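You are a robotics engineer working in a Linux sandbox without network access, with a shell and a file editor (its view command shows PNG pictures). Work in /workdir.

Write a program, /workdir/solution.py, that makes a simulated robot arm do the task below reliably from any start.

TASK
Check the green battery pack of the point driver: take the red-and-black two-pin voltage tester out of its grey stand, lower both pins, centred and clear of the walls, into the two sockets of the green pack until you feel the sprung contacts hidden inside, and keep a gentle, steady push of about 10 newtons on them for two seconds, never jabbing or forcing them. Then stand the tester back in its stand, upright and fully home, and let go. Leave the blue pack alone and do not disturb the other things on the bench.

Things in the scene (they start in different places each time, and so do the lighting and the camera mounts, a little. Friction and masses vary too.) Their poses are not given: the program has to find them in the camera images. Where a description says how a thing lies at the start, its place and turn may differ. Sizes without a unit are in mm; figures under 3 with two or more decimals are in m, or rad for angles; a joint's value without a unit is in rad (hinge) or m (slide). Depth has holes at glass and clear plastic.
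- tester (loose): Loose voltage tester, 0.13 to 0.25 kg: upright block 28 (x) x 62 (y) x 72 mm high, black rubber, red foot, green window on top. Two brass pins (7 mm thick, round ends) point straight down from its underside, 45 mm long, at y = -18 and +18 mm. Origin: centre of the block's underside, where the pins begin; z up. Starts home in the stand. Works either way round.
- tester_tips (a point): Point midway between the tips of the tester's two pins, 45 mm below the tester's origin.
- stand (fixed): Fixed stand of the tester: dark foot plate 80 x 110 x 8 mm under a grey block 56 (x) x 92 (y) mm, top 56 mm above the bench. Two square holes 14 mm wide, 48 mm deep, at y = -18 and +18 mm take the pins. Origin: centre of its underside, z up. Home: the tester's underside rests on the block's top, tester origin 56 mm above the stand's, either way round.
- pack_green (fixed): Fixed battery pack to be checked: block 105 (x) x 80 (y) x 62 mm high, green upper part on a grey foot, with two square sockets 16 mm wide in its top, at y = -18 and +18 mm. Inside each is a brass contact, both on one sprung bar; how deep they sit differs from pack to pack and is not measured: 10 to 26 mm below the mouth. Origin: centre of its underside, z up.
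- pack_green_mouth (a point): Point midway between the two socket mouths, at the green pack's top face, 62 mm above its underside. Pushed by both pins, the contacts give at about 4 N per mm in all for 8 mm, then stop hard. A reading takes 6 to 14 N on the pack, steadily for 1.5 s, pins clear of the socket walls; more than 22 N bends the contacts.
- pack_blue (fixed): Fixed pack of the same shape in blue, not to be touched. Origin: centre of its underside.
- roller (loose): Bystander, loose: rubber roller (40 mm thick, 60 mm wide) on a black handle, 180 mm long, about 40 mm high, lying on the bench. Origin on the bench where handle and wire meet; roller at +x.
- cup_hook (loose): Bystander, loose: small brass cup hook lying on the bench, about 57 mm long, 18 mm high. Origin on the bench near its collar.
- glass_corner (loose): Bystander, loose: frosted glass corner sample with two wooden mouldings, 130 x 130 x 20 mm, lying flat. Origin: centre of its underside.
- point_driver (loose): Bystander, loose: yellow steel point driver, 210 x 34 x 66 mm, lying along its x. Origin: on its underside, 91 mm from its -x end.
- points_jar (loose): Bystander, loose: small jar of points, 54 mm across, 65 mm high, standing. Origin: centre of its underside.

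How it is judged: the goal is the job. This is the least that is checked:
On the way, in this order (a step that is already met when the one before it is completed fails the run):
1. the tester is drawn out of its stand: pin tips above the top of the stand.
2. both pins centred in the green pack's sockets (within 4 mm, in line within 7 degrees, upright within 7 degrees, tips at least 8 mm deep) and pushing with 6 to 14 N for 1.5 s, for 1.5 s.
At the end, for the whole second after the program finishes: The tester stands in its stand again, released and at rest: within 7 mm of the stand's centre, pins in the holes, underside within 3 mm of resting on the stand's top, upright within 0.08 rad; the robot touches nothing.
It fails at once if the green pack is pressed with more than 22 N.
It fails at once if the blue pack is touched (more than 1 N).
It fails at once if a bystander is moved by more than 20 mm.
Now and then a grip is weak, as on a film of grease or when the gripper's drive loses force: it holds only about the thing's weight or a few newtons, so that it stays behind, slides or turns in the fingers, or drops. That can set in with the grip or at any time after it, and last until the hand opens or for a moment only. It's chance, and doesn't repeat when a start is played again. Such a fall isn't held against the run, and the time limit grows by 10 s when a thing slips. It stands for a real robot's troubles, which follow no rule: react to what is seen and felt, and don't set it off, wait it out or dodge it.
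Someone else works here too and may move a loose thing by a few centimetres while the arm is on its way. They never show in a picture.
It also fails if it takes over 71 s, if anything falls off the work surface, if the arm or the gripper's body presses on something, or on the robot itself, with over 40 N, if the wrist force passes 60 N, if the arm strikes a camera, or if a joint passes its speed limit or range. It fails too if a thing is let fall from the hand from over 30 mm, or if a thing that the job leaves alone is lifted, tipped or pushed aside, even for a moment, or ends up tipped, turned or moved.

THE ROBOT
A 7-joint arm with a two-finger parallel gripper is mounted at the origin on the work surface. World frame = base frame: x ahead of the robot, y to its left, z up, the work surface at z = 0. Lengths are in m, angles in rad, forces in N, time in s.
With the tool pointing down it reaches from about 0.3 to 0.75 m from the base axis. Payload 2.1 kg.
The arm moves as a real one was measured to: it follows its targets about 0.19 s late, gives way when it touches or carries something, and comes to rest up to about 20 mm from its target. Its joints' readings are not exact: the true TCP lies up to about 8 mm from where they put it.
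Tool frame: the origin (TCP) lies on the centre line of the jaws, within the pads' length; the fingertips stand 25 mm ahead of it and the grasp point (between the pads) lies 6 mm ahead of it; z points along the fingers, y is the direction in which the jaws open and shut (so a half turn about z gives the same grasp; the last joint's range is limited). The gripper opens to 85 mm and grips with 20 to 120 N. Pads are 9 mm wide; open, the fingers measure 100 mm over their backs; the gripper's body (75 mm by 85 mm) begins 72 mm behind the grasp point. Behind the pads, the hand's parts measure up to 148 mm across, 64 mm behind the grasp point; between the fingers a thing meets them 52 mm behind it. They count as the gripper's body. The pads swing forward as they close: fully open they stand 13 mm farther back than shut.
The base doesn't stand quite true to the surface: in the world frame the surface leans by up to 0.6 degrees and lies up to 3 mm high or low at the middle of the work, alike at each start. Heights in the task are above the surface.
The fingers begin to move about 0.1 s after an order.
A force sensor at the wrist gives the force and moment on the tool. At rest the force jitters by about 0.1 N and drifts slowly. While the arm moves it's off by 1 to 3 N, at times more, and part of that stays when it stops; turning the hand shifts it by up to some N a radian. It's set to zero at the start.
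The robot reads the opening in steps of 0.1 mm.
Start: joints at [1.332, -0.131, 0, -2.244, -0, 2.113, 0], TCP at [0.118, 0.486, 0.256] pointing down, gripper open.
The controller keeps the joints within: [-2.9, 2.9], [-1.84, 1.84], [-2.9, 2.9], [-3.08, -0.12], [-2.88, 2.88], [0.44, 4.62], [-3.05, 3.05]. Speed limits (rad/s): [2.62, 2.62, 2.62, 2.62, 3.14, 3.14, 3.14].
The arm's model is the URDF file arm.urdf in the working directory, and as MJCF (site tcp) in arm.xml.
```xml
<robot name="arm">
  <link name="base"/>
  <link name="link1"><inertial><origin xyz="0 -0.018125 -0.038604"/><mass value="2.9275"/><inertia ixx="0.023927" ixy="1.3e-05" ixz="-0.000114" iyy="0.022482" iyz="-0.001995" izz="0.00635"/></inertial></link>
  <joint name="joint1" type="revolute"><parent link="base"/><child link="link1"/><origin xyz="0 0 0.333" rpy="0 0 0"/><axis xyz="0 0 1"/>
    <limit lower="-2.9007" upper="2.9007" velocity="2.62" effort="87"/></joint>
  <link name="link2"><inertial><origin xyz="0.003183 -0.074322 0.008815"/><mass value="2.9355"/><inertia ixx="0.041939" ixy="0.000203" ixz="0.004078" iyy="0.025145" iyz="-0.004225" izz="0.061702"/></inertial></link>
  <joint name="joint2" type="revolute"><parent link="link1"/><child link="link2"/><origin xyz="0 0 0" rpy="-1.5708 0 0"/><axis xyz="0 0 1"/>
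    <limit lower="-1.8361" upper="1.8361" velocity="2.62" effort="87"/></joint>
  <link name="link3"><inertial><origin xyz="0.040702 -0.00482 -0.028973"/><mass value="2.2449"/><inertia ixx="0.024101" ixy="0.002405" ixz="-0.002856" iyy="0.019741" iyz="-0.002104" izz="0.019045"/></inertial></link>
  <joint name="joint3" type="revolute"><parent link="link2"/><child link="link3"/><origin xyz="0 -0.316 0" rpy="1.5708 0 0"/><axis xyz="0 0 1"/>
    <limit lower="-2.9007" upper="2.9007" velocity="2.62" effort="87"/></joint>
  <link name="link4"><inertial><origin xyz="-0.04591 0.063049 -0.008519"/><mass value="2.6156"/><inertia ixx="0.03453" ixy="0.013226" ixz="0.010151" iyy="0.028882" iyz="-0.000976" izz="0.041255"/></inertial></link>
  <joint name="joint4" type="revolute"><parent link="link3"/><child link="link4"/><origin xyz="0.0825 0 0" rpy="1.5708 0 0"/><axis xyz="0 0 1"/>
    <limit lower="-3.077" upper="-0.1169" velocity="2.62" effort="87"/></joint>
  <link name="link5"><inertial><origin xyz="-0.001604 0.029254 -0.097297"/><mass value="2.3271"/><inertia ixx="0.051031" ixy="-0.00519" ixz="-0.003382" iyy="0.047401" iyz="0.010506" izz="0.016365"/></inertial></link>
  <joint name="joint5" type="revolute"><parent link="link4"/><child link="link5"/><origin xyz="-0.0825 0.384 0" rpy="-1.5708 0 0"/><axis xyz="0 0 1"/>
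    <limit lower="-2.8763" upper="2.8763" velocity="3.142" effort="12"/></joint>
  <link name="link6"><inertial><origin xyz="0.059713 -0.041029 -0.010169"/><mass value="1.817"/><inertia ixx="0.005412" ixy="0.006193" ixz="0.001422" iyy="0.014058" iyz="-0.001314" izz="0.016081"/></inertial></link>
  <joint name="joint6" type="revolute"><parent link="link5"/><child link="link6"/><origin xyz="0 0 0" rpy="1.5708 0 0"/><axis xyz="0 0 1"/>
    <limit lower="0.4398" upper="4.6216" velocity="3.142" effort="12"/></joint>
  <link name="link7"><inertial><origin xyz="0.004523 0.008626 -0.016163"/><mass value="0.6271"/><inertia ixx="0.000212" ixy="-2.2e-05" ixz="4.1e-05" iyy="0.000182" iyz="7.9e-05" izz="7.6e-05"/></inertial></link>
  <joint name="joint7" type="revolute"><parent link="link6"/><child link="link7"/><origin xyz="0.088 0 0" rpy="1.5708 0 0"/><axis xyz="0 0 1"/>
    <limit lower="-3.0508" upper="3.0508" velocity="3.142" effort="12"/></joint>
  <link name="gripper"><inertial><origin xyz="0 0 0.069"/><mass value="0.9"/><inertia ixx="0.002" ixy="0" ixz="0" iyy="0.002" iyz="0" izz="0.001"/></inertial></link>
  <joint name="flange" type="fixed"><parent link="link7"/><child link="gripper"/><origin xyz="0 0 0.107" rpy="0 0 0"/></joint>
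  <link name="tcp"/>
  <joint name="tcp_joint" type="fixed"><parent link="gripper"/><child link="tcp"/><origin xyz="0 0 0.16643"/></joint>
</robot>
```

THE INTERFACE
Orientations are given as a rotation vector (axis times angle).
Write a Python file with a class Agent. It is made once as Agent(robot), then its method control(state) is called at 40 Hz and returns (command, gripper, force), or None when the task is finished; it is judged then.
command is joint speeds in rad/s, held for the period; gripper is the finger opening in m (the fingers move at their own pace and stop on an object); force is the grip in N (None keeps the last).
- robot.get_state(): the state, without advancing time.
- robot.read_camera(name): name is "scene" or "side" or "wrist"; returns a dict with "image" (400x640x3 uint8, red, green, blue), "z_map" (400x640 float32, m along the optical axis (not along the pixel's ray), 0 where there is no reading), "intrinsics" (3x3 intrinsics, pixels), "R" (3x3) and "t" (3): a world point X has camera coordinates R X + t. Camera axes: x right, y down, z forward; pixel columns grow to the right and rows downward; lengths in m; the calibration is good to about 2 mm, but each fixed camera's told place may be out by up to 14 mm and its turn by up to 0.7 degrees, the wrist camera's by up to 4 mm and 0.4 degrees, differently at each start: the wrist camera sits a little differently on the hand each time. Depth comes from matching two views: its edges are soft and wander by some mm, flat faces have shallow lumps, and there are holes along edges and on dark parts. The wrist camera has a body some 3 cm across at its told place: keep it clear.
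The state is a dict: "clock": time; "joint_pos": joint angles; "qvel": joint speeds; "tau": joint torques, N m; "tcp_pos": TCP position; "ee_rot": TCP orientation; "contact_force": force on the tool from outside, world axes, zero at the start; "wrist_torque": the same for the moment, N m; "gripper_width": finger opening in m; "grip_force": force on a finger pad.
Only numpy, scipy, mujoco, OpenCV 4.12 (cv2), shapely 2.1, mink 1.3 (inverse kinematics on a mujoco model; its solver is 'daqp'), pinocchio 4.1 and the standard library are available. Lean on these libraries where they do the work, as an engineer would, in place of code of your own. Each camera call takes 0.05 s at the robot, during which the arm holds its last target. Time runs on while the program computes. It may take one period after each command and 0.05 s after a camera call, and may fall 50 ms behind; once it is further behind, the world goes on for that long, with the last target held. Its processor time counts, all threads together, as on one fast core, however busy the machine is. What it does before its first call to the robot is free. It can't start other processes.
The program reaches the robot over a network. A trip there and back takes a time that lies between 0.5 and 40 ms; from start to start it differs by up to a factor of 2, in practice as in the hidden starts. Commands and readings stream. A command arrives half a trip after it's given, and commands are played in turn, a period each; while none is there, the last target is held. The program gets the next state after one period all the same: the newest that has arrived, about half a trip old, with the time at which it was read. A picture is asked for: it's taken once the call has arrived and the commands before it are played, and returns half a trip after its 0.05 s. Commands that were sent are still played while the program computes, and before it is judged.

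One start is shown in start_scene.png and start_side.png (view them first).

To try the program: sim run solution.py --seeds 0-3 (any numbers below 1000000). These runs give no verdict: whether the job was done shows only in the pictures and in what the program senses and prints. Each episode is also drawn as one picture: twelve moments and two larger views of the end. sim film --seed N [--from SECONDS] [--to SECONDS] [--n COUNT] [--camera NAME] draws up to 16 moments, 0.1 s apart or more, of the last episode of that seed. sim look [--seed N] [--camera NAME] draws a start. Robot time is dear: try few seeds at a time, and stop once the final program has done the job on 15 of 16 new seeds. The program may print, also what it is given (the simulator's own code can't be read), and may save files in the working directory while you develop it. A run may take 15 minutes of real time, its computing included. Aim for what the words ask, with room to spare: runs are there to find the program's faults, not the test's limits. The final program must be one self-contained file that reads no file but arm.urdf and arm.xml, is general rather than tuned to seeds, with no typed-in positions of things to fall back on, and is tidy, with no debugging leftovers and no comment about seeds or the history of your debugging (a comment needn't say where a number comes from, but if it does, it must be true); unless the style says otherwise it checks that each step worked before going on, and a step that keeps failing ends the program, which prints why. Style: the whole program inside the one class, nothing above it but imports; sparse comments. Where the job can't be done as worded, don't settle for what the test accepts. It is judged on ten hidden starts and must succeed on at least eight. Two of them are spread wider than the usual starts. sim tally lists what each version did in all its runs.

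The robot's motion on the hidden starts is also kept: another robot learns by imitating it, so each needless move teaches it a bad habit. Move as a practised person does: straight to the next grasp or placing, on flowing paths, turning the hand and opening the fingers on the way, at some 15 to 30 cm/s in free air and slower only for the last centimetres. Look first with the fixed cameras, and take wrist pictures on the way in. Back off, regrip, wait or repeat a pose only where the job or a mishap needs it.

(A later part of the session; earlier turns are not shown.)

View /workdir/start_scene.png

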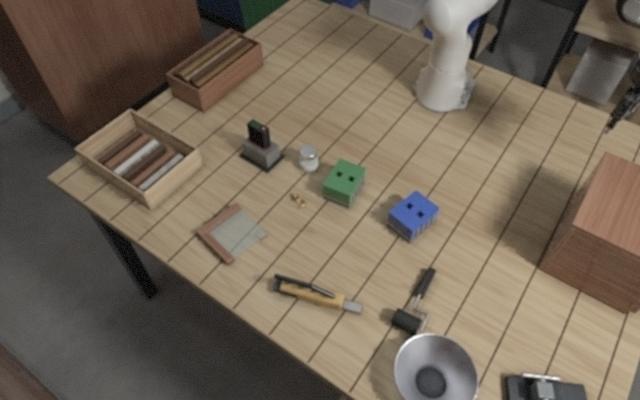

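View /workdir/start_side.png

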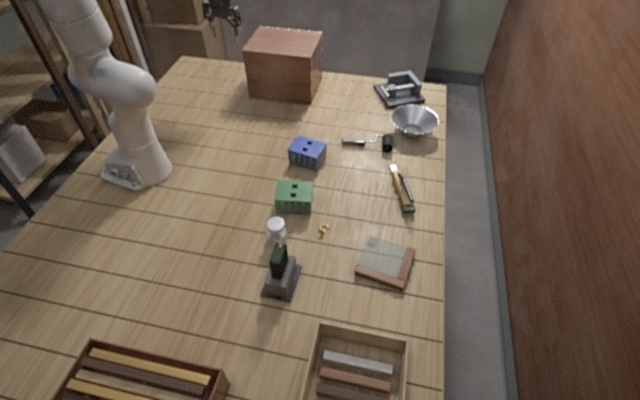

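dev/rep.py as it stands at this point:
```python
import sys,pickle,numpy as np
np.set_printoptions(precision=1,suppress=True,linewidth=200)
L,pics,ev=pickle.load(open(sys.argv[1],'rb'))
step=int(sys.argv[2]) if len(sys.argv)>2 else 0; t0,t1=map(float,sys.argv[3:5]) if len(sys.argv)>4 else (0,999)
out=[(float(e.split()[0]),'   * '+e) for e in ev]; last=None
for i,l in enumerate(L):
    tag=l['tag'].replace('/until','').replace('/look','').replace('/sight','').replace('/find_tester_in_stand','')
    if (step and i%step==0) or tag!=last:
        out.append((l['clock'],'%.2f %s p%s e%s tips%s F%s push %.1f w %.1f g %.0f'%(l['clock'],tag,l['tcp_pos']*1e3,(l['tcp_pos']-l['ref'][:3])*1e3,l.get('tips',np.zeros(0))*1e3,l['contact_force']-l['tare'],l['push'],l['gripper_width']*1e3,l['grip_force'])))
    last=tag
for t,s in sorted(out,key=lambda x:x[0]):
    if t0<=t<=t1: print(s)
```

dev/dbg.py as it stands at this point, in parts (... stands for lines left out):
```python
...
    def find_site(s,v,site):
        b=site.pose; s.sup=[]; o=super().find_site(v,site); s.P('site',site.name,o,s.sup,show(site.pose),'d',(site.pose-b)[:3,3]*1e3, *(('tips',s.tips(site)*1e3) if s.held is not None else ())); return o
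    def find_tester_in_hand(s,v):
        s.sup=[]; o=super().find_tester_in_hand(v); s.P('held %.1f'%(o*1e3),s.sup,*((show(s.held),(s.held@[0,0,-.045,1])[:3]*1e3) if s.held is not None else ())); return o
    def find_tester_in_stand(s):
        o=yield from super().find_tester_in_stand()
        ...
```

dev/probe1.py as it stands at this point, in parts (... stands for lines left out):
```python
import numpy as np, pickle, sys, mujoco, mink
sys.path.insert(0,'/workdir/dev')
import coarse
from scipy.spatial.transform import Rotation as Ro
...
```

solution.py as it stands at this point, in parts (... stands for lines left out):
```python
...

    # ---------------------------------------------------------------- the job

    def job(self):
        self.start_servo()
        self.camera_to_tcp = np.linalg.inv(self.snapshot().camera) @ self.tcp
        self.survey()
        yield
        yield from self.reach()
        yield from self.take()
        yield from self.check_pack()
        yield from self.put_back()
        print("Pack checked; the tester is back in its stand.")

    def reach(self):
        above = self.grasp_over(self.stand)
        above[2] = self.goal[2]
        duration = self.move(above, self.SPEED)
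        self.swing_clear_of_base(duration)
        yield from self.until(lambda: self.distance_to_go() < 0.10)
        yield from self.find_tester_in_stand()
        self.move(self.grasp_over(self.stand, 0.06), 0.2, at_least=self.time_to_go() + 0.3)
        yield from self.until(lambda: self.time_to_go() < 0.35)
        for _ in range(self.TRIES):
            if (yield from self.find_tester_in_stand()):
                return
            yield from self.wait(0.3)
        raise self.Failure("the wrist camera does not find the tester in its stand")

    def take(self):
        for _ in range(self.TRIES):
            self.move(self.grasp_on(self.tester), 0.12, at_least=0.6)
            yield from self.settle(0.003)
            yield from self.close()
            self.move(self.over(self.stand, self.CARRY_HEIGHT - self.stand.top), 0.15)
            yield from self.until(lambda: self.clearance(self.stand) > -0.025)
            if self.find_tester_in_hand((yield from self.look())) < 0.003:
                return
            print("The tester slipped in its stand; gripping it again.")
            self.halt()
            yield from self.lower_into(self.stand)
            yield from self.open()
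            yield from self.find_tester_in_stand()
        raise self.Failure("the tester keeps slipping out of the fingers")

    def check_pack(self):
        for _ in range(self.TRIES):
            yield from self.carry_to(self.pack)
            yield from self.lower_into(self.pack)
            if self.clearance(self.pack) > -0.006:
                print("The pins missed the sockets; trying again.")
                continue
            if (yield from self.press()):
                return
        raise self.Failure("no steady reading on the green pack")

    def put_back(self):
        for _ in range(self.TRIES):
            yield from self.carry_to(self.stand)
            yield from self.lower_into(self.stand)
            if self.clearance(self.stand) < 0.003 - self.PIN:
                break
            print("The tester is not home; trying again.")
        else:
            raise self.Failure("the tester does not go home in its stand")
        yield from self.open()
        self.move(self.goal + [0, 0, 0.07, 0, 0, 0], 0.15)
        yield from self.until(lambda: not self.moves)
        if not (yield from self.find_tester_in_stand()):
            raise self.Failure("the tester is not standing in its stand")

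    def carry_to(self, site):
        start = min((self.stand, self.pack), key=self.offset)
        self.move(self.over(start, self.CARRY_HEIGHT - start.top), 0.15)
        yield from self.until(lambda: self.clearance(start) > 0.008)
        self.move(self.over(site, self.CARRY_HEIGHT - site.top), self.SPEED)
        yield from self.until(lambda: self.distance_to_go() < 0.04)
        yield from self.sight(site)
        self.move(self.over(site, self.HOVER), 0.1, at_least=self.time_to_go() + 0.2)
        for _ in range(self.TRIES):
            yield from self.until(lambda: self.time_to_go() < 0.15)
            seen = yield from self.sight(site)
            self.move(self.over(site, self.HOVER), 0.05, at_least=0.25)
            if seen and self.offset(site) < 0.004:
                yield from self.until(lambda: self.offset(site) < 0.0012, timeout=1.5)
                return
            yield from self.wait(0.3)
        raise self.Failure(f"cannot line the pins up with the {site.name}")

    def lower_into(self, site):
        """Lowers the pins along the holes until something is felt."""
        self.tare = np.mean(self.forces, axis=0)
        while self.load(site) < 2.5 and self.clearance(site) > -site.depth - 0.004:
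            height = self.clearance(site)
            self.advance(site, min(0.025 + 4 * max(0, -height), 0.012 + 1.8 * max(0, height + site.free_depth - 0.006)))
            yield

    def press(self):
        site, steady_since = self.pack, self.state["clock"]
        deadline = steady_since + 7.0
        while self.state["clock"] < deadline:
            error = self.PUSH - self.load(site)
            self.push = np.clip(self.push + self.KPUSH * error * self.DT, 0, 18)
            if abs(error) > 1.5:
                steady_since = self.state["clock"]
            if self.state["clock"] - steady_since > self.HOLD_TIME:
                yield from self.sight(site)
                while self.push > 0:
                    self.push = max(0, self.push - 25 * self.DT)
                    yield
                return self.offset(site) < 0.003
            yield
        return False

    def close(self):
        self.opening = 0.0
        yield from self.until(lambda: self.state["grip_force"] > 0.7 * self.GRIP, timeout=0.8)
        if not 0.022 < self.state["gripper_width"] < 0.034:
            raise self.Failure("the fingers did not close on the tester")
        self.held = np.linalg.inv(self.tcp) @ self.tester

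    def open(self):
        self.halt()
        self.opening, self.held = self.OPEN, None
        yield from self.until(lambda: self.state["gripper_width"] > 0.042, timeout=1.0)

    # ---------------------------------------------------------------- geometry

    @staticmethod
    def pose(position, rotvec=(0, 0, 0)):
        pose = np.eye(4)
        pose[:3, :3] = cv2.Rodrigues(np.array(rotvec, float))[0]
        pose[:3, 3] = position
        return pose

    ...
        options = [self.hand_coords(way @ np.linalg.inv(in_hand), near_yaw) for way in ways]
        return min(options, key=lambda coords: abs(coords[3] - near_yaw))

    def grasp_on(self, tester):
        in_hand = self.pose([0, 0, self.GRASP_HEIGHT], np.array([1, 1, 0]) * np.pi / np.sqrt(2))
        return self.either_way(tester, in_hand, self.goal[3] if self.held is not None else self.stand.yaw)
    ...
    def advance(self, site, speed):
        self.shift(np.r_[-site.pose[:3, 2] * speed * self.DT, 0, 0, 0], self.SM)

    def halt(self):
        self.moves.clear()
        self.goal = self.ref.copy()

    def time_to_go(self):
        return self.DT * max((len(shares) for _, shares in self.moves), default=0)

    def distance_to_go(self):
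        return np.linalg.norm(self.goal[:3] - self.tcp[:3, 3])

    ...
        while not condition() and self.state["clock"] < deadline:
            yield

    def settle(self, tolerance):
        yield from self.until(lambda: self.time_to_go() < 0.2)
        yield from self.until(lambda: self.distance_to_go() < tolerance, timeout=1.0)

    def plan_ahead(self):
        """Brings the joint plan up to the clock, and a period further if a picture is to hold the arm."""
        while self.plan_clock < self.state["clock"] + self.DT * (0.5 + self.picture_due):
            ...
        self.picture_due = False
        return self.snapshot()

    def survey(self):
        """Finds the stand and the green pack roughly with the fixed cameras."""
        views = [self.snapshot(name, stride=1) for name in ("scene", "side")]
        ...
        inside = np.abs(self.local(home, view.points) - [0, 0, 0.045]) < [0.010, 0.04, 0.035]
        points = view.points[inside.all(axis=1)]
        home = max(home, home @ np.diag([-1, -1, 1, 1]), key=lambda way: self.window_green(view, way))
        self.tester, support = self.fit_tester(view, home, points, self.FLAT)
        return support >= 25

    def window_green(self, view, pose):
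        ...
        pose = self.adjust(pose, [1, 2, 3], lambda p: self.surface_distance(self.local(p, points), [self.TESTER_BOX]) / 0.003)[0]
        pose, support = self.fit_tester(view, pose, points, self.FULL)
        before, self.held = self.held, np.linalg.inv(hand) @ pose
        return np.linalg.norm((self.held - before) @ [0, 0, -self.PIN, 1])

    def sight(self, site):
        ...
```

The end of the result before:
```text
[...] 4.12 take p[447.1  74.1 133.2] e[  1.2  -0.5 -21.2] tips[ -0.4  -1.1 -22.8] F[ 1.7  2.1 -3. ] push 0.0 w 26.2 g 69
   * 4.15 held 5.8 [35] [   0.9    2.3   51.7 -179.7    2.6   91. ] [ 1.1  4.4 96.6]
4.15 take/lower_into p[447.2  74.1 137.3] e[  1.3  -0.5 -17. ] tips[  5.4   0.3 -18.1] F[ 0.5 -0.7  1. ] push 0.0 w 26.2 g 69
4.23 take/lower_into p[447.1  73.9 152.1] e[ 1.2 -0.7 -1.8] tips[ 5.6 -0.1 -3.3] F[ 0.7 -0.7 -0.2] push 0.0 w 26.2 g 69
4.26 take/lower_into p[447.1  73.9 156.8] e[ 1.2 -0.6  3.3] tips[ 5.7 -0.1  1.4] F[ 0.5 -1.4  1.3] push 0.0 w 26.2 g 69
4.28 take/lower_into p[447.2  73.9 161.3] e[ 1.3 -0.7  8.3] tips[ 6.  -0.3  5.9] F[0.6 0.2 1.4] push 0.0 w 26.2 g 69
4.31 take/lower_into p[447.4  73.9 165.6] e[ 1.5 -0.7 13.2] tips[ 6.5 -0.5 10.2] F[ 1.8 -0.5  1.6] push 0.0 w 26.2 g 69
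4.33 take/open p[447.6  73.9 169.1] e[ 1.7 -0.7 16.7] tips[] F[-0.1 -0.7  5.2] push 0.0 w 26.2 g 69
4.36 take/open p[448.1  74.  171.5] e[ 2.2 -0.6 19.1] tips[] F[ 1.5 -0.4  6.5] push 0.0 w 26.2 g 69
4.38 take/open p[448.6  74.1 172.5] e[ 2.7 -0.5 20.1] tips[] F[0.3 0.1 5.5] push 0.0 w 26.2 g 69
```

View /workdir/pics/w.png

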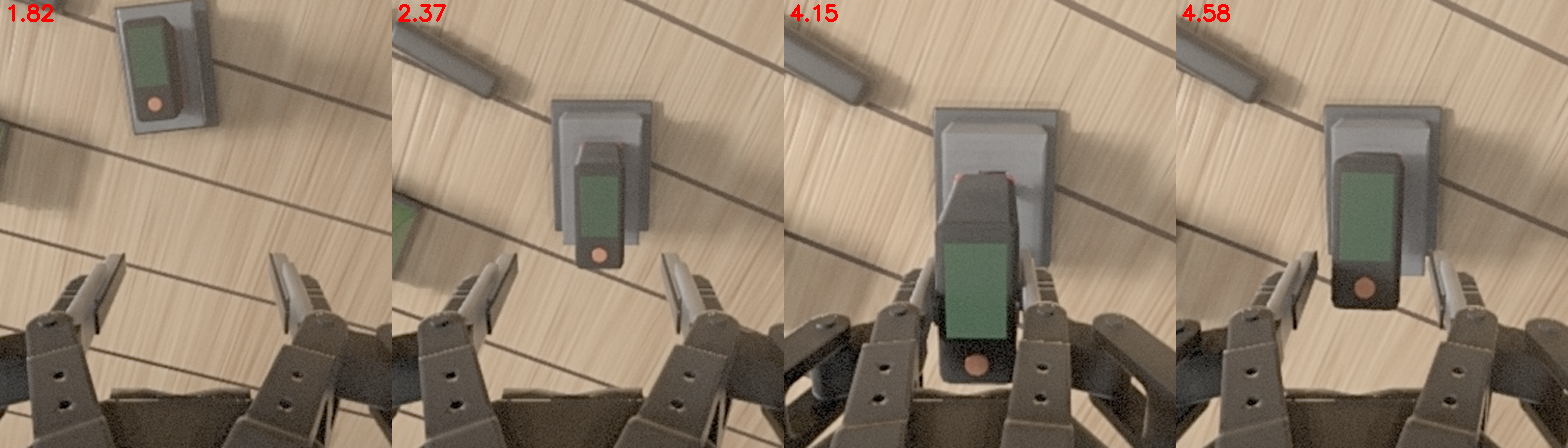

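```bash
cd /workdir; cat > dev/jaw.py <<'E'
import sys,pickle,glob,numpy as np
sys.path.insert(0,'.'); from solution import Agent
np.set_printoptions(precision=2,suppress=True,linewidth=200)
class R:
    def read_camera(s,n): return s.d
r=R(); a=Agent(r); ps=[]
for f in sorted(glob.glob('data/start_*.pkl')):
    d=pickle.load(open(f,'rb')); ps.append((d['wrist'],d['st']))
ps+=[(p,p['st']) for p in pickle.load(open('data/p1.pkl','rb'))[1][4:6]]
for r.d,st in ps:
    v=a.snapshot(stride=1); L=a.local(a.pose(st['tcp_pos'],st['ee_rot']),v.points)*1e3; o=[]
    for z0,z1 in ((-60,-45),(-45,-30),(-30,-15),(-15,0),(0,15),(-30,15)):
        m=(L[:,2]>z0)&(L[:,2]<z1)&(abs(L[:,0])<25)&(abs(L[:,1])<80); y=L[m,1]
        o.append([(np.percentile(y[y>0],q)+np.percentile(y[y<0],100-q))/2 for q in (10,50)])
    print(np.array(o).T,L[m,0].mean())
E
python dev/jaw.py
```

```text
[[-1.02 -0.62 -0.51 -0.63 -0.2  -0.54]
 [-0.95 -0.44 -0.54 -0.78 -0.4  -0.51]] -3.6968260502627674
[[-0.73 -0.73 -0.71 -0.4  -0.85 -0.61]
 [-0.2  -0.8  -0.66 -0.36 -0.7  -0.56]] -0.778474482646821
[[1.83 2.36 2.42 2.38 2.31 2.43]
 [2.37 2.45 2.55 2.38 2.76 2.53]] -2.0581106149163215
[[-1.72 -1.5  -1.42 -1.33 -1.34 -1.38]
 [-1.72 -1.56 -1.52 -1.52 -1.67 -1.64]] -1.4331534587823007
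[[1.86 2.12 2.49 2.37 2.49 2.43]
 [2.08 2.41 2.56 2.15 2.78 2.5 ]] -2.094015880133852
[[1.85 2.17 2.37 2.44 2.68 2.42]
 [2.42 2.35 2.42 2.18 2.72 2.44]] -1.9451373470222375
```

```bash
cd /workdir; python - <<'E'
s=open('solution.py').read()
a=s.index("    def job(self):"); b=s.index("    # ---------------------------------------------------------------- geometry")
s=s[:a]+'''    def job(self):
        self.start_servo()
        self.find_jaws()
        self.survey()
        yield
        yield from self.reach()
        yield from self.take()
        yield from self.check_pack()
        yield from self.put_back()
        print("Pack checked; the tester is back in its stand.")

    def reach(self):
        """Brings the open hand down onto the tester, correcting from wrist pictures on the way."""
        self.tester = self.stand.pose @ self.pose([0, 0, self.stand.top])
        above = self.grasp_on(self.tester, self.stand)
        above[2] = self.goal[2]
        self.swing_clear_of_base(self.move(above, self.SPEED))
        yield from self.until(lambda: self.distance_to_go() < 0.07)
        for _ in range(self.TRIES):
            if (yield from self.find_tester_in_stand()):
                break
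            yield from self.wait(0.2)
        else:
            raise self.Failure("the wrist camera does not find the tester in its stand")
        self.move(self.grasp_on(self.tester, self.stand), 0.16)
        yield from self.until(lambda: self.distance_to_go() < 0.085)
        yield from self.find_tester_in_stand()
        self.move(self.grasp_on(self.tester, self.stand), 0.05, at_least=0.4)

    def take(self):
        for _ in range(self.TRIES):
            yield from self.close()
            self.move(self.over(self.stand, self.CARRY_HEIGHT - self.stand.top), 0.15)
            yield from self.until(lambda: self.clearance(self.stand) > -0.035)
            if not self.find_tester_in_hand((yield from self.look())):
                return
            print("The tester slipped in its stand; gripping it again.")
            self.halt()
            yield from self.seat()
            yield from self.regrip(self.stand)
        raise self.Failure("the tester keeps slipping out of the fingers")

    def check_pack(self):
        for _ in range(self.TRIES):
            yield from self.carry_to(self.pack)
            yield from self.lower_into(self.pack)
            if self.clearance(self.pack) > -0.006:
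                print("The pins missed the sockets; trying again.")
                continue
            if (yield from self.press()):
                return
        raise self.Failure("no steady reading on the green pack")

    def put_back(self):
        for _ in range(self.TRIES):
            yield from self.carry_to(self.stand)
            yield from self.lower_into(self.stand)
            if self.clearance(self.stand) < 0.003 - self.PIN:
                break
            print("The tester is not home; trying again.")
        else:
            raise self.Failure("the tester does not go home in its stand")
        yield from self.open()
        self.move(self.goal + [0, 0, 0.07, 0, 0, 0], 0.15)
        yield from self.until(lambda: not self.moves)
        if not (yield from self.find_tester_in_stand()):
            raise self.Failure("the tester is not standing in its stand")

    def carry_to(self, site):
        start = min((self.stand, self.pack), key=self.offset)
        self.move(self.over(start, self.CARRY_HEIGHT - start.top), 0.15)
        yield from self.until(lambda: self.clearance(start) > 0.002)
        self.move(self.over(site, self.CARRY_HEIGHT - site.top), self.SPEED)
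        yield from self.until(lambda: self.distance_to_go() < 0.05)
        yield from self.sight(site)
        self.move(self.over(site, self.HOVER), 0.1, at_least=self.time_to_go() + 0.3)
        for _ in range(self.TRIES):
            yield from self.until(lambda: self.time_to_go() < 0.1)
            seen = yield from self.sight(site)
            self.move(self.over(site, self.HOVER), 0.05, at_least=0.25)
            if seen and self.offset(site) < 0.004:
                yield from self.until(lambda: self.offset(site) < 0.0015, timeout=1.5)
                return
            yield from self.wait(0.3)
        raise self.Failure(f"cannot line the pins up with the {site.name}")

    def lower_into(self, site):
        """Lowers the pins along the holes until something is felt."""
        self.tare = np.mean(self.forces, axis=0)
        while self.load(site) < 3 and self.clearance(site) > -site.depth - 0.004:
            height = self.clearance(site)
            self.advance(site, min(0.025 + 4 * max(0, -height), 0.012 + 1.8 * max(0, height + site.free_depth - 0.006)))
            yield

    def press(self):
        site, steady_since = self.pack, self.state["clock"]
        deadline = steady_since + 7.0
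        while self.state["clock"] < deadline:
            error = self.PUSH - self.load(site)
            self.push = np.clip(self.push + self.KPUSH * error * self.DT, 0, 18)
            if abs(error) > 1.5:
                steady_since = self.state["clock"]
            if self.state["clock"] - steady_since > self.HOLD_TIME:
                yield from self.sight(site)
                while self.push > 0:
                    self.push = max(0, self.push - 25 * self.DT)
                    yield
                return self.offset(site) < 0.003
            yield
        self.push = 0
        raise self.Failure("press")

    def seat(self):
        raise self.Failure("seat")

    def close(self):
        yield from self.until(lambda: self.time_to_go() < 0.2)
        yield from self.until(lambda: self.distance_to_go() < 0.004, timeout=1.0)
        self.opening = 0.0
        yield from self.until(lambda: self.state["grip_force"] > 0.7 * self.GRIP, timeout=0.8)
        if not 0.022 < self.state["gripper_width"] < 0.034:
            raise self.Failure("the fingers did not close on the tester")
        self.held = np.linalg.inv(self.tcp) @ self.tester
        self.held[1, 3] = self.jaw_centre

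    def open(self):
        self.opening, self.held = self.OPEN, None
        yield from self.until(lambda: self.state["gripper_width"] > 0.036, timeout=1.0)

'''+s[b:]
a=s.index("    def grasp_on("); b=s.index("    def over(")
s=s[:a]+'''    def grasp_on(self, tester, site):
        in_hand = self.pose([0, self.jaw_centre, self.GRASP_HEIGHT], np.array([1, 1, 0]) * np.pi / np.sqrt(2))
        return self.either_way(tester, in_hand, site.yaw)

'''+s[b:]
a=s.index("    def halt("); b=s.index("    def time_to_go")
s=s[:a]+'''    def halt(self):
        """Drops what is left of all strokes and brakes smoothly."""
        step = sum((delta * shares[0] for delta, shares in self.moves), np.zeros(6))
        braking = np.cos(np.linspace(0, np.pi / 2, 12)[1:-1]) ** 2
        self.moves = [(step, deque(braking))]
        self.goal = self.ref + step * braking.sum()

'''+s[b:]
a=s.index("    def settle("); b=s.index("    def plan_ahead")
s=s[:a]+s[b:]
s=s.replace('''    def survey(self):''','''    def find_jaws(self):
        """Notes where the wrist camera sits on the hand, and where it sees the jaws' centre line."""
        view = self.snapshot(stride=2)
        self.camera_to_tcp = np.linalg.inv(view.camera) @ self.tcp
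        points = self.local(self.tcp, view.points)
        across = points[(np.abs(points - [0, 0, -0.008]) < [0.025, 0.08, 0.022]).all(axis=1), 1]
        self.jaw_centre = (np.median(across[across > 0]) + np.median(across[across < 0])) / 2

    def survey(self):''')
s=s.replace('''        self.tester, support = self.fit_tester(view, home, points, self.FLAT)
        return support >= 25''','''        self.tester, support = self.fit_tester(view, home, points, self.FLAT)
        return support >= 15''')
s=s.replace('''        return np.linalg.norm((self.held - before) @ [0, 0, -self.PIN, 1])''','''        return np.linalg.norm(((self.held - before) @ [0, 0, -self.PIN, 1])[[0, 2]]) > 0.004''')
s=s.replace("        return self.goal\n","")
open('solution.py','w').write(s)
s=open('dev/dbg.py').read()
s=s.replace("'held %.1f'%(o*1e3)","'held',o,'jaw %.1f'%(s.jaw_centre*1e3)")
open('dev/dbg.py','w').write(s)
E
cat > dev/wall.py <<'E'
import sys; sys.path.insert(0,'/workdir/dev')
import dbg,numpy as np
class Agent(dbg.Agent):
    def lower_into(s,site):
        if site is s.pack:
            s.move(s.over(site,-.007),.03); yield from s.wait(1.3); yield from s.sight(site); g=s.goal.copy(); out=[]
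            for ax in (0,1):
                for sg in (1,-1):
                    yield from s.wait(.3); d=site.pose[:3,ax]*sg; f0=np.mean(s.forces,0); h=[]
                    while -(np.mean(list(s.forces)[-2:],0)-f0)@d<2.5 and len(h)<140:
                        s.shift(np.r_[d*.005*s.DT,0,0,0],.1); h.append(s.tips(site)[ax]); yield
                    out.append(h[-1]*1e3); s.move(g,.02); yield from s.wait(.5)
            print('walls',np.array(out),'centre x %.2f y %.2f'%(sum(out[:2])/2,sum(out[2:])/2),'held',dbg.show(s.held),'jaw',s.jaw_centre*1e3,'pack x in tool',s.tcp[:3,:3].T@site.pose[:3,0],s.tcp[:3,:3].T@site.pose[:3,1])
        yield from super().lower_into(site)
E
sim run dev/dbg.py --seeds 1 | tee dev/out.txt; python dev/rep.py $(grep -o '/workdir/data/run.*pkl' dev/out.txt) 5
```

```text
seed 1: ran (18.67 s, 0.1 s of it while the program computed)
  peaks (forces smoothed over 0.04 s; joint_speed as a share of its limit): {'wrist_N': 7.34, 'joint_speed': 0.44}
  printed:
    Pack checked; the tester is back in its stand.
    /workdir/data/run_215645_4255.pkl
seed 1 drawn, picture: /workdir/pics/film_7_1.png
1 run
0.00  p[117.6 483.2 251.9] e[0. 0. 0.] tips[] F[0. 0. 0.] push 0.0 w 85.4 g 0
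0.29 reach p[117.7 483.2 251.9] e[-11.7  15.    0. ] tips[] F[ 0.  -0.1  0. ] push 0.0 w 85.4 g 0
0.39 reach p[118.  483.1 251.9] e[-24.5  31.6   0.1] tips[] F[-2.2  0.9 -0.3] push 0.0 w 84.0 g 0
0.52 reach p[137.9 465.6 252.2] e[-26.2  41.5   0.4] tips[] F[-2.5  4.2  0.7] push 0.0 w 65.8 g 0
0.64 reach p[175.4 424.1 254. ] e[-11.8  29.5   2.2] tips[] F[ 1.1 -0.2 -1.7] push 0.0 w 60.0 g 0
0.77 reach p[204.2 385.5 257.3] e[-6.2 20.4  5.4] tips[] F[ 2.3  0.4 -0.5] push 0.0 w 60.0 g 0
0.89 reach p[220.2 356.4 257.7] e[-13.3  20.9   5.8] tips[] F[ 0.4 -0.1  0.3] push 0.0 w 60.0 g 0
1.02 reach p[237.3 330.4 255.7] e[-19.4  24.3   3.8] tips[] F[0.2 0.2 0.6] push 0.0 w 60.0 g 0
1.14 reach p[261.4 302.1 254.1] e[-18.5  25.6   2.3] tips[] F[-0.8  1.4 -1.7] push 0.0 w 60.0 g 0
1.27 reach p[288.2 271.1 253.9] e[-14.9  24.1   2. ] tips[] F[1.9 2.  0.2] push 0.0 w 60.0 g 0
1.39 reach p[312.5 240.6 254.3] e[-13.8  23.1   2.5] tips[] F[ 2.7  2.  -0.5] push 0.0 w 60.0 g 0
1.52 reach p[333.5 210.8 254.2] e[-15.9  22.8   2.3] tips[] F[1.6 0.6 0.3] push 0.0 w 60.0 g 0
1.64 reach p[354.3 181.1 254.5] e[-18.3  22.7   2.6] tips[] F[-0.1  3.9 -1. ] push 0.0 w 60.0 g 0
1.77 reach p[377.4 151.6 255.4] e[-18.4  22.7   3.5] tips[] F[0.1 2.7 0.2] push 0.0 w 60.0 g 0
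1.89 reach p[401.3 122.  255.6] e[-19.7  25.3   3.7] tips[] F[1.1 1.9 1.5] push 0.0 w 60.0 g 0
   * 1.92 site stand True [140] [449.8  74.2   2.9  -0.6  -1.2  22.8] d [5.3 3.5 2.9]
   * 1.92 tester True [140, 34] [-0.1 -0.9 56.  -0.   0.   0.4]
2.08 reach p[432.4  83.  254.4] e[-4.6  6.4  3.9] tips[] F[ 3.9  1.6 -0.1] push 0.0 w 60.0 g 0
2.21 reach p[441.9  72.6 252.2] e[-0.   2.   8.2] tips[] F[ 3.4  2.4 -0.2] push 0.0 w 60.0 g 0
2.33 reach p[444.3  71.3 246. ] e[ 1.7  1.1 15.4] tips[] F[2.2 2.4 1. ] push 0.0 w 60.0 g 0
2.46 reach p[443.5  71.5 232. ] e[ 0.4  0.9 19.8] tips[] F[1.6 2.  0.5] push 0.0 w 60.0 g 0
2.58 reach p[443.   71.4 211. ] e[-0.5  0.5 18.7] tips[] F[ 2.1  3.4 -0.2] push 0.0 w 60.0 g 0
2.71 take/close p[443.6  71.5 188.7] e[-0.2  0.2 16.4] tips[] F[1.9 1.3 0.1] push 0.0 w 60.0 g 0
   * 2.71 site stand True [174] [448.9  74.2   2.8  -0.6  -1.2  22.9] d [-0.9  0.  -0.1]
   * 2.71 tester True [174, 34] [-0.2 -0.3 56.  -0.   0.   0.8]
2.89 take/close p[445.3  71.8 160.1] e[ 1.3 -0.4 19.4] tips[] F[1.1 2.9 0.3] push 0.0 w 60.0 g 0
3.02 take/close p[446.5  72.5 141.1] e[ 2.6 -0.3 17.3] tips[] F[ 2.   2.1 -0.2] push 0.0 w 60.0 g 0
3.14 take/close p[445.1  73.3 122. ] e[1.  0.3 8.8] tips[] F[ 1.5  2.7 -0.6] push 0.0 w 60.0 g 0
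3.27 take/close p[444.6  73.4 110.9] e[0.4 0.3 1.8] tips[] F[ 1.8  2.5 -1.4] push 0.0 w 60.0 g 0
3.39 take/close p[445.1  73.5 109.1] e[1.  0.4 0.4] tips[] F[1.7 2.3 0.1] push 0.0 w 55.3 g 0
3.52 take/close p[445.6  73.5 110. ] e[1.5 0.4 1.3] tips[] F[1.4 2.7 0. ] push 0.0 w 36.6 g 0
3.59 take p[445.3  73.3 110.5] e[1.2 0.3 1.8] tips[  1.2  -0.3 -45. ] F[0.6 2.2 0.2] push 0.0 w 26.3 g 71
3.64 take p[445.5  73.4 110.9] e[1.3 0.3 2. ] tips[  1.4  -0.4 -44.6] F[ 2.8  2.4 -2.2] push 0.0 w 26.2 g 69
3.77 take p[445.   73.3 110.5] e[ 1.   0.2 -1.3] tips[  0.9  -0.3 -44.9] F[ 1.9  2.7 -1. ] push 0.0 w 26.2 g 69
3.89 take p[445.2  73.3 111.8] e[ 1.3  0.2 -8.8] tips[  1.2  -0.4 -43.7] F[ 1.7  2.4 -3.1] push 0.0 w 26.2 g 69
4.02 take p[444.3  73.1 119.5] e[  0.8  -0.1 -16.1] tips[  0.2  -0.3 -36. ] F[ 1.3  2.8 -4.1] push 0.0 w 26.2 g 69
4.07 check_pack/carry_to p[444.1  73.  125.3] e[  0.7  -0.2 -17.5] tips[ -0.7   1.2 -29.7] F[ 2.   3.4 -3.3] push 0.0 w 26.2 g 69
   * 4.07 held False jaw 2.5 [47] [   1.4    1.9   51.3 -179.7   -0.4   90.6] [ 1.6  1.6 96.3]
4.20 check_pack/carry_to p[444.2  72.9 147.1] e[  0.9   0.2 -14.2] tips[-0.   0.7 -7.9] F[ 1.6  1.9 -1.9] push 0.0 w 26.2 g 69
4.33 check_pack/carry_to p[444.9  72.7 167.4] e[  1.4  -0.2 -11.3] tips[ 1.7 -0.5 12.4] F[ 2.   2.3 -1.8] push 0.0 w 26.2 g 69
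4.45 check_pack/carry_to p[443.5  72.8 184.1] e[-4.3 -3.4 -7.2] tips[ 0.9 -0.2 29.1] F[ 0.9  2.  -1.1] push 0.0 w 26.2 g 69
4.58 check_pack/carry_to p[447.7  76.1 195.7] e[-14.4 -10.   -1.6] tips[ 6.2  1.1 40.7] F[ 1.3  1.3 -0.6] push 0.0 w 26.2 g 69
4.70 check_pack/carry_to p[463.5  87.6 201.1] e[-23.  -15.3   2.8] tips[25.5  5.4 45.7] F[ 1.3 -0.2 -2.7] push 0.0 w 26.2 g 69
4.83 check_pack/carry_to p[491.5 107.3 200.9] e[-25.3 -16.3   3. ] tips[58.7 12.8 44.8] F[ 1.   2.2 -2.7] push 0.0 w 26.2 g 69
4.95 check_pack/carry_to p[525.  130.3 198.8] e[-22.6 -14.6   1.4] tips[98.1 20.9 42. ] F[ 0.3  0.7 -2.9] push 0.0 w 26.2 g 69
5.08 check_pack/carry_to p[556.9 151.1 197.9] e[-21.  -14.5   1. ] tips[-62.2 -46.4  39.7] F[ 0.5  2.  -2.6] push 0.0 w 26.2 g 69
5.20 check_pack/carry_to p[586.5 170.2 198.7] e[-19.6 -14.8   2.2] tips[-33.5 -26.6  40.5] F[ 1.3  1.6 -1.9] push 0.0 w 26.2 g 69
   * 5.22 held False jaw 2.5 [49] [   1.2    2.3   51.3 -179.8   -0.2   90.4] [ 1.4  2.2 96.3]
   * 5.22 site green pack True [62] [627.7 199.6   5.5   0.1  -1.4  -4.6] d [3.7 2.8 5.5] tips [-27.5 -27.3  35.9]
5.39 check_pack/carry_to p[617.9 191.8 199.2] e[-2.5 -3.5  6. ] tips[-3.2 -7.5 35.5] F[ 1.4  1.5 -3.1] push 0.0 w 26.2 g 69
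5.52 check_pack/carry_to p[622.7 196.2 195.3] e[ 1.4 -1.1 10.3] tips[ 1.1 -2.8 31.5] F[ 1.3  1.3 -1.3] push 0.0 w 26.2 g 69
5.64 check_pack/carry_to p[620.4 196.6 185.7] e[-0.7 -1.9  8.8] tips[-1.2 -2.5 21.9] F[ 1.5  0.8 -2.5] push 0.0 w 26.2 g 69
5.77 check_pack/carry_to p[618.4 197.5 175.6] e[-2.6 -1.4  1.9] tips[-2.8 -1.6 12. ] F[ 0.3  0.7 -3.4] push 0.0 w 26.2 g 69
   * 5.79 held False jaw 2.5 [45] [   1.3    2.1   51.3 -179.8   -0.3   90.5] [ 1.4  1.9 96.3]
   * 5.79 site green pack True [75] [627.6 199.7   5.5   0.1  -1.5  -4.6] d [-0.1  0.1  0. ] tips [-3.1 -1.3 10.8]
5.95 check_pack/carry_to p[619.1 198.7 173.7] e[-1.8 -0.2  0. ] tips[-2.2 -0.2 10.1] F[-0.2  0.5 -2.7] push 0.0 w 26.2 g 69
6.00 check_pack/lower_into p[619.8 198.9 174.5] e[-1.1  0.   0.8] tips[-1.4  0.1 10.9] F[-0.2 -0.4  0.9] push 0.0 w 26.2 g 69
6.08 check_pack/lower_into p[620.3 198.9 174.9] e[-0.6  0.   1.6] tips[-0.6  0.2 11.2] F[ 0.8 -0.2  0.3] push 0.0 w 26.2 g 69
6.20 check_pack/lower_into p[620.3 198.7 174.7] e[-0.6 -0.1  4.1] tips[-0.6 -0.1 11. ] F[0.2 0.3 0.6] push 0.0 w 26.2 g 69
6.33 check_pack/lower_into p[620.3 198.7 172.2] e[-0.7 -0.1  4.8] tips[-0.7 -0.1  8.6] F[ 0.2 -0.   0. ] push 0.0 w 26.2 g 69
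6.45 check_pack/lower_into p[620.2 198.7 168. ] e[-0.9 -0.1  3.7] tips[-0.9 -0.1  4.4] F[0.9 0.  0. ] push 0.0 w 26.2 g 69
6.58 check_pack/lower_into p[620.3 198.7 164. ] e[-0.9 -0.1  2.8] tips[-1.  -0.1  0.4] F[0.3 0.5 0.5] push 0.0 w 26.2 g 69
6.70 check_pack/lower_into p[620.6 198.8 160.8] e[-0.6 -0.   2.3] tips[-0.7  0.  -2.8] F[-0.  -0.8  0.6] push 0.0 w 26.2 g 69
6.83 check_pack/lower_into p[621.  198.9 158.5] e[-0.3  0.1  1.9] tips[-0.3  0.2 -5.2] F[ 0.6  0.2 -0. ] push 0.0 w 26.2 g 69
6.95 check_pack/lower_into p[621.2 199.  157. ] e[-0.1  0.2  1.9] tips[-0.2  0.3 -6.6] F[0.5 0.3 0.4] push 0.0 w 26.2 g 69
7.08 check_pack/lower_into p[621.2 199.  155.8] e[-0.2  0.1  2.2] tips[-0.2  0.2 -7.8] F[ 0.8 -0.1  0.7] push 0.0 w 26.2 g 69
7.20 check_pack/lower_into p[621.2 199.  154.3] e[-0.3  0.1  2.2] tips[-0.3  0.2 -9.4] F[ 0.3 -0.1  0.2] push 0.0 w 26.2 g 69
7.33 check_pack/lower_into p[621.2 199.  152.6] e[-0.2  0.2  2. ] tips[ -0.2   0.2 -11. ] F[ 0.3 -0.3  0.5] push 0.0 w 26.2 g 69
7.45 check_pack/lower_into p[621.4 199.1 151. ] e[-0.1  0.2  1.9] tips[ -0.1   0.3 -12.6] F[ 0.6 -0.   0.6] push 0.0 w 26.2 g 69
7.58 check_pack/lower_into p[621.5 199.1 149.5] e[-0.1  0.3  1.9] tips[ -0.1   0.4 -14.2] F[ 0.3 -0.1  0.5] push 0.0 w 26.2 g 69
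7.70 check_pack/lower_into p[621.4 199.1 148. ] e[-0.2  0.2  1.9] tips[ -0.2   0.3 -15.6] F[ 0.7 -0.2  0.5] push 0.0 w 26.2 g 69
7.83 check_pack/lower_into p[621.5 199.1 146.7] e[-0.1  0.3  2. ] tips[ -0.1   0.4 -17. ] F[0.5 0.4 1. ] push 0.0 w 26.2 g 69
7.95 check_pack/lower_into p[621.6 199.1 145.2] e[-0.   0.3  2.1] tips[ -0.    0.4 -18.5] F[ 1.1 -0.2  0.7] push 0.0 w 26.2 g 69
8.07 check_pack/lower_into p[621.7 199.2 143.9] e[0.  0.3 2.2] tips[  0.    0.4 -19.8] F[ 0.1 -0.   2.2] push 0.0 w 26.2 g 69
8.20 check_pack/lower_into p[621.9 199.3 143.8] e[0.2 0.4 3.7] tips[  0.3   0.6 -19.9] F[0.5 0.1 2.3] push 0.0 w 26.2 g 69
8.32 check_pack/press p[621.9 199.3 143.6] e[0.2 0.4 4.9] tips[  0.4   0.6 -20.1] F[ 0.1 -0.1  3.3] push 0.4 w 26.2 g 69
8.45 check_pack/press p[621.9 199.2 143.2] e[0.1 0.4 5.5] tips[  0.4   0.6 -20.4] F[ 0.1 -0.2  3.9] push 2.1 w 26.2 g 69
8.57 check_pack/press p[621.9 199.2 143.2] e[0.1 0.4 5.5] tips[  0.4   0.6 -20.5] F[-0.1 -0.3  4. ] push 3.7 w 26.2 g 69
8.70 check_pack/press p[621.8 199.2 142.9] e[0.  0.4 5.2] tips[  0.2   0.5 -20.8] F[ 0.6 -0.2  5. ] push 5.2 w 26.2 g 69
8.82 check_pack/press p[621.7 199.1 142.5] e[-0.1  0.3  4.7] tips[  0.    0.4 -21.2] F[1.3 0.1 6.3] push 6.4 w 26.2 g 69
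8.95 check_pack/press p[621.6 199.1 142.2] e[-0.2  0.3  4.5] tips[ -0.1   0.4 -21.5] F[1.6 0.3 7. ] push 7.4 w 26.2 g 70
9.07 check_pack/press p[621.5 199.1 141.9] e[-0.2  0.3  4.2] tips[ -0.2   0.4 -21.7] F[1.8 0.2 7.8] push 8.1 w 26.2 g 70
9.20 check_pack/press p[621.5 199.1 141.8] e[-0.3  0.3  4.1] tips[ -0.2   0.3 -21.9] F[2.2 0.4 8.4] push 8.6 w 26.2 g 70
9.32 check_pack/press p[621.5 199.1 141.6] e[-0.3  0.3  3.9] tips[ -0.3   0.3 -22.1] F[1.8 0.4 8.9] push 9.0 w 26.2 g 70
9.45 check_pack/press p[621.5 199.1 141.5] e[-0.3  0.3  3.8] tips[ -0.2   0.3 -22.1] F[1.9 0.3 9.3] push 9.3 w 26.2 g 70
9.57 check_pack/press p[621.5 199.1 141.4] e[-0.3  0.3  3.7] tips[ -0.3   0.4 -22.2] F[1.9 0.4 9.6] push 9.5 w 26.2 g 70
9.70 check_pack/press p[621.5 199.1 141.4] e[-0.3  0.3  3.7] tips[ -0.3   0.3 -22.3] F[1.9 0.4 9.8] push 9.6 w 26.2 g 70
9.82 check_pack/press p[621.5 199.1 141.4] e[-0.3  0.3  3.6] tips[ -0.3   0.3 -22.3] F[1.8 0.4 9.8] push 9.6 w 26.2 g 70
9.95 check_pack/press p[621.5 199.1 141.3] e[-0.3  0.2  3.6] tips[ -0.3   0.3 -22.3] F[1.7 0.4 9.8] push 9.7 w 26.2 g 70
10.07 check_pack/press p[621.5 199.1 141.3] e[-0.3  0.3  3.6] tips[ -0.2   0.3 -22.4] F[1.8 0.3 9.9] push 9.7 w 26.2 g 70
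10.20 check_pack/press p[621.5 199.1 141.3] e[-0.3  0.3  3.6] tips[ -0.3   0.4 -22.4] F[ 1.9  0.3 10.1] push 9.7 w 26.2 g 70
10.32 check_pack/press p[621.5 199.1 141.3] e[-0.3  0.3  3.6] tips[ -0.2   0.3 -22.4] F[ 1.8  0.3 10. ] push 9.8 w 26.2 g 70
10.45 check_pack/press p[621.5 199.1 141.3] e[-0.3  0.3  3.6] tips[ -0.3   0.4 -22.4] F[ 1.9  0.4 10. ] push 9.8 w 26.2 g 70
10.57 check_pack/press p[621.5 199.1 141.3] e[-0.3  0.3  3.6] tips[ -0.3   0.3 -22.4] F[ 1.7  0.3 10.1] push 9.8 w 26.2 g 70
10.70 check_pack/press p[621.5 199.1 141.3] e[-0.3  0.3  3.6] tips[ -0.2   0.3 -22.4] F[ 1.8  0.3 10.2] push 9.8 w 26.2 g 70
10.82 check_pack/press p[621.5 199.1 141.3] e[-0.3  0.3  3.6] tips[ -0.3   0.4 -22.4] F[ 1.7  0.4 10. ] push 9.8 w 26.2 g 70
10.95 check_pack/press p[621.5 199.1 141.3] e[-0.3  0.3  3.6] tips[ -0.3   0.4 -22.4] F[ 1.8  0.4 10.1] push 9.8 w 26.2 g 70
11.07 check_pack/press p[621.5 199.1 141.3] e[-0.3  0.3  3.5] tips[ -0.3   0.3 -22.4] F[ 1.9  0.3 10. ] push 9.8 w 26.2 g 70
11.20 check_pack/press p[621.5 199.1 141.3] e[-0.3  0.3  3.6] tips[ -0.2   0.3 -22.4] F[ 1.9  0.4 10. ] push 9.8 w 26.2 g 70
11.32 check_pack/press p[621.5 199.1 141.3] e[-0.3  0.2  3.5] tips[ -0.2   0.3 -22.4] F[ 1.9  0.3 10. ] push 9.8 w 26.2 g 70
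11.45 check_pack/press p[621.5 199.1 141.3] e[-0.3  0.2  3.5] tips[ -0.3   0.3 -22.4] F[ 1.9  0.4 10. ] push 9.8 w 26.2 g 70
   * 11.50 held False jaw 2.5 [44] [   1.3    2.2   51.3 -179.7   -0.2   90.6] [ 1.6  2.  96.3]
   * 11.50 site green pack True [71] [628.3 199.5   5.2   0.1  -1.4  -4.9] d [ 0.7 -0.2 -0.3] tips [ -0.8   0.6 -22.1]
11.63 check_pack/press p[621.5 199.1 141.2] e[-0.3  0.2  3.5] tips[ -0.8   0.6 -22.1] F[ 1.8  0.5 10.1] push 7.3 w 26.2 g 70
11.76 check_pack/press p[621.6 199.1 141.3] e[-0.2  0.3  3.6] tips[ -0.7   0.6 -22.1] F[1.3 0.3 9.9] push 4.2 w 26.2 g 70
11.88 check_pack/press p[621.9 199.2 141.6] e[0.1 0.4 3.9] tips[ -0.4   0.8 -21.8] F[-0.7 -0.2  9.3] push 1.0 w 26.2 g 70
11.96 put_back/carry_to p[622.  199.2 141.9] e[0.2 0.4 4.1] tips[ -0.2   0.8 -21.5] F[-0.9 -0.5  8.3] push 0.0 w 26.2 g 70
12.01 put_back/carry_to p[622.1 199.3 142.2] e[0.3 0.4 4.2] tips[ -0.1   0.9 -21.1] F[-0.4 -0.9  6.8] push 0.0 w 26.2 g 70
12.13 put_back/carry_to p[622.2 199.2 142.6] e[0.5 0.4 0. ] tips[  0.1   0.9 -20.7] F[-0.2 -0.4  5.7] push 0.0 w 26.2 g 69
12.26 put_back/carry_to p[622.6 199.3 145. ] e[  1.    0.5 -10.2] tips[  0.7   1.  -18.3] F[ 0.6  0.5 -0.2] push 0.0 w 26.2 g 69
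12.38 put_back/carry_to p[622. 199. 154.] e[  0.7   0.2 -19.2] tips[ 0.1  0.6 -9.3] F[ 1.  -0.3 -1.6] push 0.0 w 26.2 g 69
12.51 put_back/carry_to p[622.3 198.9 173.7] e[  1.2   0.2 -16.2] tips[ 0.7  0.4 10.3] F[-0.3  0.5  2.2] push 0.0 w 26.2 g 69
12.63 put_back/carry_to p[622.9 198.9 195.2] e[ 5.2  2.5 -4. ] tips[ 2.1  0.5 31.8] F[0.9 0.1 2.6] push 0.0 w 26.2 g 69
12.76 put_back/carry_to p[619.5 197.3 205.6] e[14.1  9.5  4.4] tips[-0.7 -1.3 42.3] F[1.5 0.5 3.4] push 0.0 w 26.2 g 69
12.88 put_back/carry_to p[604.2 188.2 202.2] e[21.4 16.5  1.3] tips[-16.  -11.9  39.2] F[2.8 1.1 0.6] push 0.0 w 26.2 g 69
13.01 put_back/carry_to p[579.  169.6 196.6] e[25.7 18.7 -3.8] tips[-40.  -32.6  34.2] F[ 1.7 -0.4  0.9] push 0.0 w 26.2 g 69
13.13 put_back/carry_to p[547.3 144.9 197.2] e[24.8 15.6 -2.9] tips[-69.4 -59.7  35.6] F[2.  2.7 1.8] push 0.0 w 26.2 g 69
13.26 put_back/carry_to p[514.9 121.4 200. ] e[22.8 13.6  0.3] tips[85.6 16.2 43.4] F[ 2.4  1.7 -0.3] push 0.0 w 26.2 g 69
13.38 put_back/carry_to p[484.2 101.1 201. ] e[18.2 11.8  1.7] tips[49.5  9.6 45.1] F[ 0.7  2.  -0.6] push 0.0 w 26.2 g 69
   * 13.43 held False jaw 2.5 [48] [   1.1    1.8   51.3 -179.8   -0.6   90.1] [ 1.3  1.3 96.3]
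   * 13.43 site stand True [172] [449.5  74.7   2.5  -0.6  -1.2  22.6] d [ 0.6  0.4 -0.3] tips [34.7  7.  45.3]
13.57 put_back/carry_to p[448.6  77.4 199.3] e[3.8 3.1 2.6] tips[ 5.9  1.4 44.5] F[0.1 0.1 0.5] push 0.0 w 26.2 g 69
13.70 put_back/carry_to p[440.9  72.2 197.4] e[-2.1 -0.6  9.4] tips[-3.1 -0.4 42.8] F[0.4 0.9 0.5] push 0.0 w 26.2 g 69
13.82 put_back/carry_to p[442.9  72.6 188.3] e[-0.6 -0.4 12.6] tips[-0.8 -0.8 33.6] F[2.5 2.  0.1] push 0.0 w 26.2 g 69
13.95 put_back/carry_to p[445.3  73.2 172.3] e[1.5 0.1 5.3] tips[ 1.2 -1.  17.5] F[ 1.4  2.4 -0.3] push 0.0 w 26.2 g 69
   * 14.07 held False jaw 2.5 [48] [   1.4    2.    51.4 -179.6   -0.4   90.5] [ 1.7  1.7 96.4]
   * 14.07 site stand True [147] [448.8  74.6   3.1  -0.6  -1.2  22.9] d [-0.8 -0.1  0.6] tips [ 1.1 -0.3  5.2]
14.07 put_back/lower_into p[444.8  73.3 160.7] e[ 0.9  0.1 -4.1] tips[ 1.1 -0.3  5.2] F[ 0.1  0.1 -0.5] push 0.0 w 26.2 g 69
14.26 put_back/lower_into p[445.6  73.4 162.5] e[ 2.3  0.4 -1.1] tips[ 2.6 -0.6  7.1] F[-0.3 -0.4  1.9] push 0.0 w 26.2 g 69
14.38 put_back/lower_into p[445.8  73.4 164.7] e[2.5 0.4 3.7] tips[ 3.1 -0.8  9.3] F[-0.5 -0.1  1.9] push 0.0 w 26.2 g 69
14.51 put_back/lower_into p[443.2  73.  161.5] e[-0.1  0.1  3.6] tips[-0.2  0.   6.1] F[-0.3  0.6  0.4] push 0.0 w 26.2 g 69
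14.63 put_back/lower_into p[441.9  72.8 156.8] e[-1.5 -0.1  2. ] tips[-1.9  0.5  1.4] F[-0.1  0.4  0.9] push 0.0 w 26.2 g 69
14.76 put_back/lower_into p[442.6  73.  153. ] e[-0.9  0.   1.4] tips[-1.2  0.4 -2.3] F[0.3 0.3 0.8] push 0.0 w 26.2 g 69
14.88 put_back/lower_into p[443.5  73.2 150.1] e[-0.   0.3  2.5] tips[-0.2  0.2 -5.3] F[0.2 0.2 1.5] push 0.0 w 26.2 g 69
15.01 put_back/lower_into p[443.9  73.3 146.7] e[0.2 0.4 4.5] tips[ 0.2  0.2 -8.7] F[ 0.  -0.7  1.6] push 0.0 w 26.2 g 69
15.13 put_back/lower_into p[443.8  73.4 141.1] e[-0.1  0.5  6. ] tips[  0.1   0.4 -14.3] F[-0.2 -0.4  1.4] push 0.0 w 26.2 g 69
15.26 put_back/lower_into p[443.6  73.4 133.3] e[-0.4  0.5  5.5] tips[ -0.2   0.6 -22. ] F[-0.1  0.6  0.6] push 0.0 w 26.2 g 69
15.38 put_back/lower_into p[443.6  73.6 125.1] e[-0.6  0.7  2.9] tips[ -0.4   0.9 -30.2] F[ 0.6 -0.6  0.9] push 0.0 w 26.2 g 69
15.51 put_back/lower_into p[444.   73.7 119.4] e[-0.3  0.8  1.1] tips[ -0.2   0.9 -35.9] F[0.2 0.3 0.6] push 0.0 w 26.2 g 69
15.63 put_back/lower_into p[444.5  73.7 116.7] e[0.2 0.8 0.8] tips[  0.3   0.8 -38.7] F[-0.4 -0.2  0.5] push 0.0 w 26.2 g 69
15.76 put_back/lower_into p[444.8  73.6 115.5] e[0.4 0.7 1.4] tips[  0.6   0.5 -39.8] F[-0.2  0.4  0.6] push 0.0 w 26.2 g 69
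15.88 put_back/lower_into p[444.6  73.5 114.5] e[0.2 0.6 1.8] tips[  0.4   0.5 -40.9] F[-0.5  0.1  1. ] push 0.0 w 26.2 g 69
16.01 put_back/lower_into p[444.3  73.4 112.9] e[-0.1  0.5  1.7] tips[  0.1   0.6 -42.5] F[-0.3 -0.4  1.2] push 0.0 w 26.2 g 69
16.13 put_back/lower_into p[444.4  73.4 111. ] e[-0.1  0.5  1.3] tips[  0.1   0.6 -44.4] F[-0.5 -0.3  0.8] push 0.0 w 26.2 g 69
16.16 put_back/open p[444.5  73.4 110.6] e[-0.   0.5  1.3] tips[] F[-1.5 -1.3  9.1] push 0.0 w 26.2 g 70
16.26 put_back/open p[444.5  73.3 110.6] e[0.  0.4 2.1] tips[] F[-2.2  0.5  6.6] push 0.0 w 26.2 g 69
16.36 put_back p[444.8  73.3 110. ] e[0.3 0.4 1.5] tips[] F[-0.2 -0.   3.4] push 0.0 w 38.4 g 0
16.38 put_back p[444.9  73.3 109.8] e[0.4 0.4 1.2] tips[] F[-0.  -0.2  3.4] push 0.0 w 42.1 g 0
16.51 put_back p[445.   73.3 109.1] e[ 0.4  0.4 -2.3] tips[] F[-0.2 -0.2  2.9] push 0.0 w 59.5 g 0
16.63 put_back p[445.3  73.4 110.3] e[  0.8   0.5 -10.9] tips[] F[-0.1  0.3  2.5] push 0.0 w 60.0 g 0
16.76 put_back p[445.5  73.3 119.2] e[  0.9   0.4 -18.6] tips[] F[-0.2  0.3  2.3] push 0.0 w 60.0 g 0
16.88 put_back p[446.1  73.1 138.9] e[  1.6   0.2 -17.4] tips[] F[0.2 0.1 3.3] push 0.0 w 60.0 g 0
17.01 put_back p[446.9  72.9 162. ] e[ 2.4  0.  -8.6] tips[] F[ 0.5 -0.2  4.5] push 0.0 w 60.0 g 0
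17.13 put_back p[446.5  72.7 177.3] e[ 2.  -0.2 -0.1] tips[] F[-0.4  0.7  4.6] push 0.0 w 60.0 g 0
17.26 put_back p[445.5  72.4 180.3] e[ 0.9 -0.5  1.8] tips[] F[-0.6 -0.2  3. ] push 0.0 w 60.0 g 0
   * 17.31 site stand True [168] [448.7  74.5   2.8  -0.6  -1.2  23. ] d [-0.1 -0.1 -0.2]
   * 17.31 tester True [168, 42] [ 1.3 -0.8 56.   0.   0.   0.6]
```

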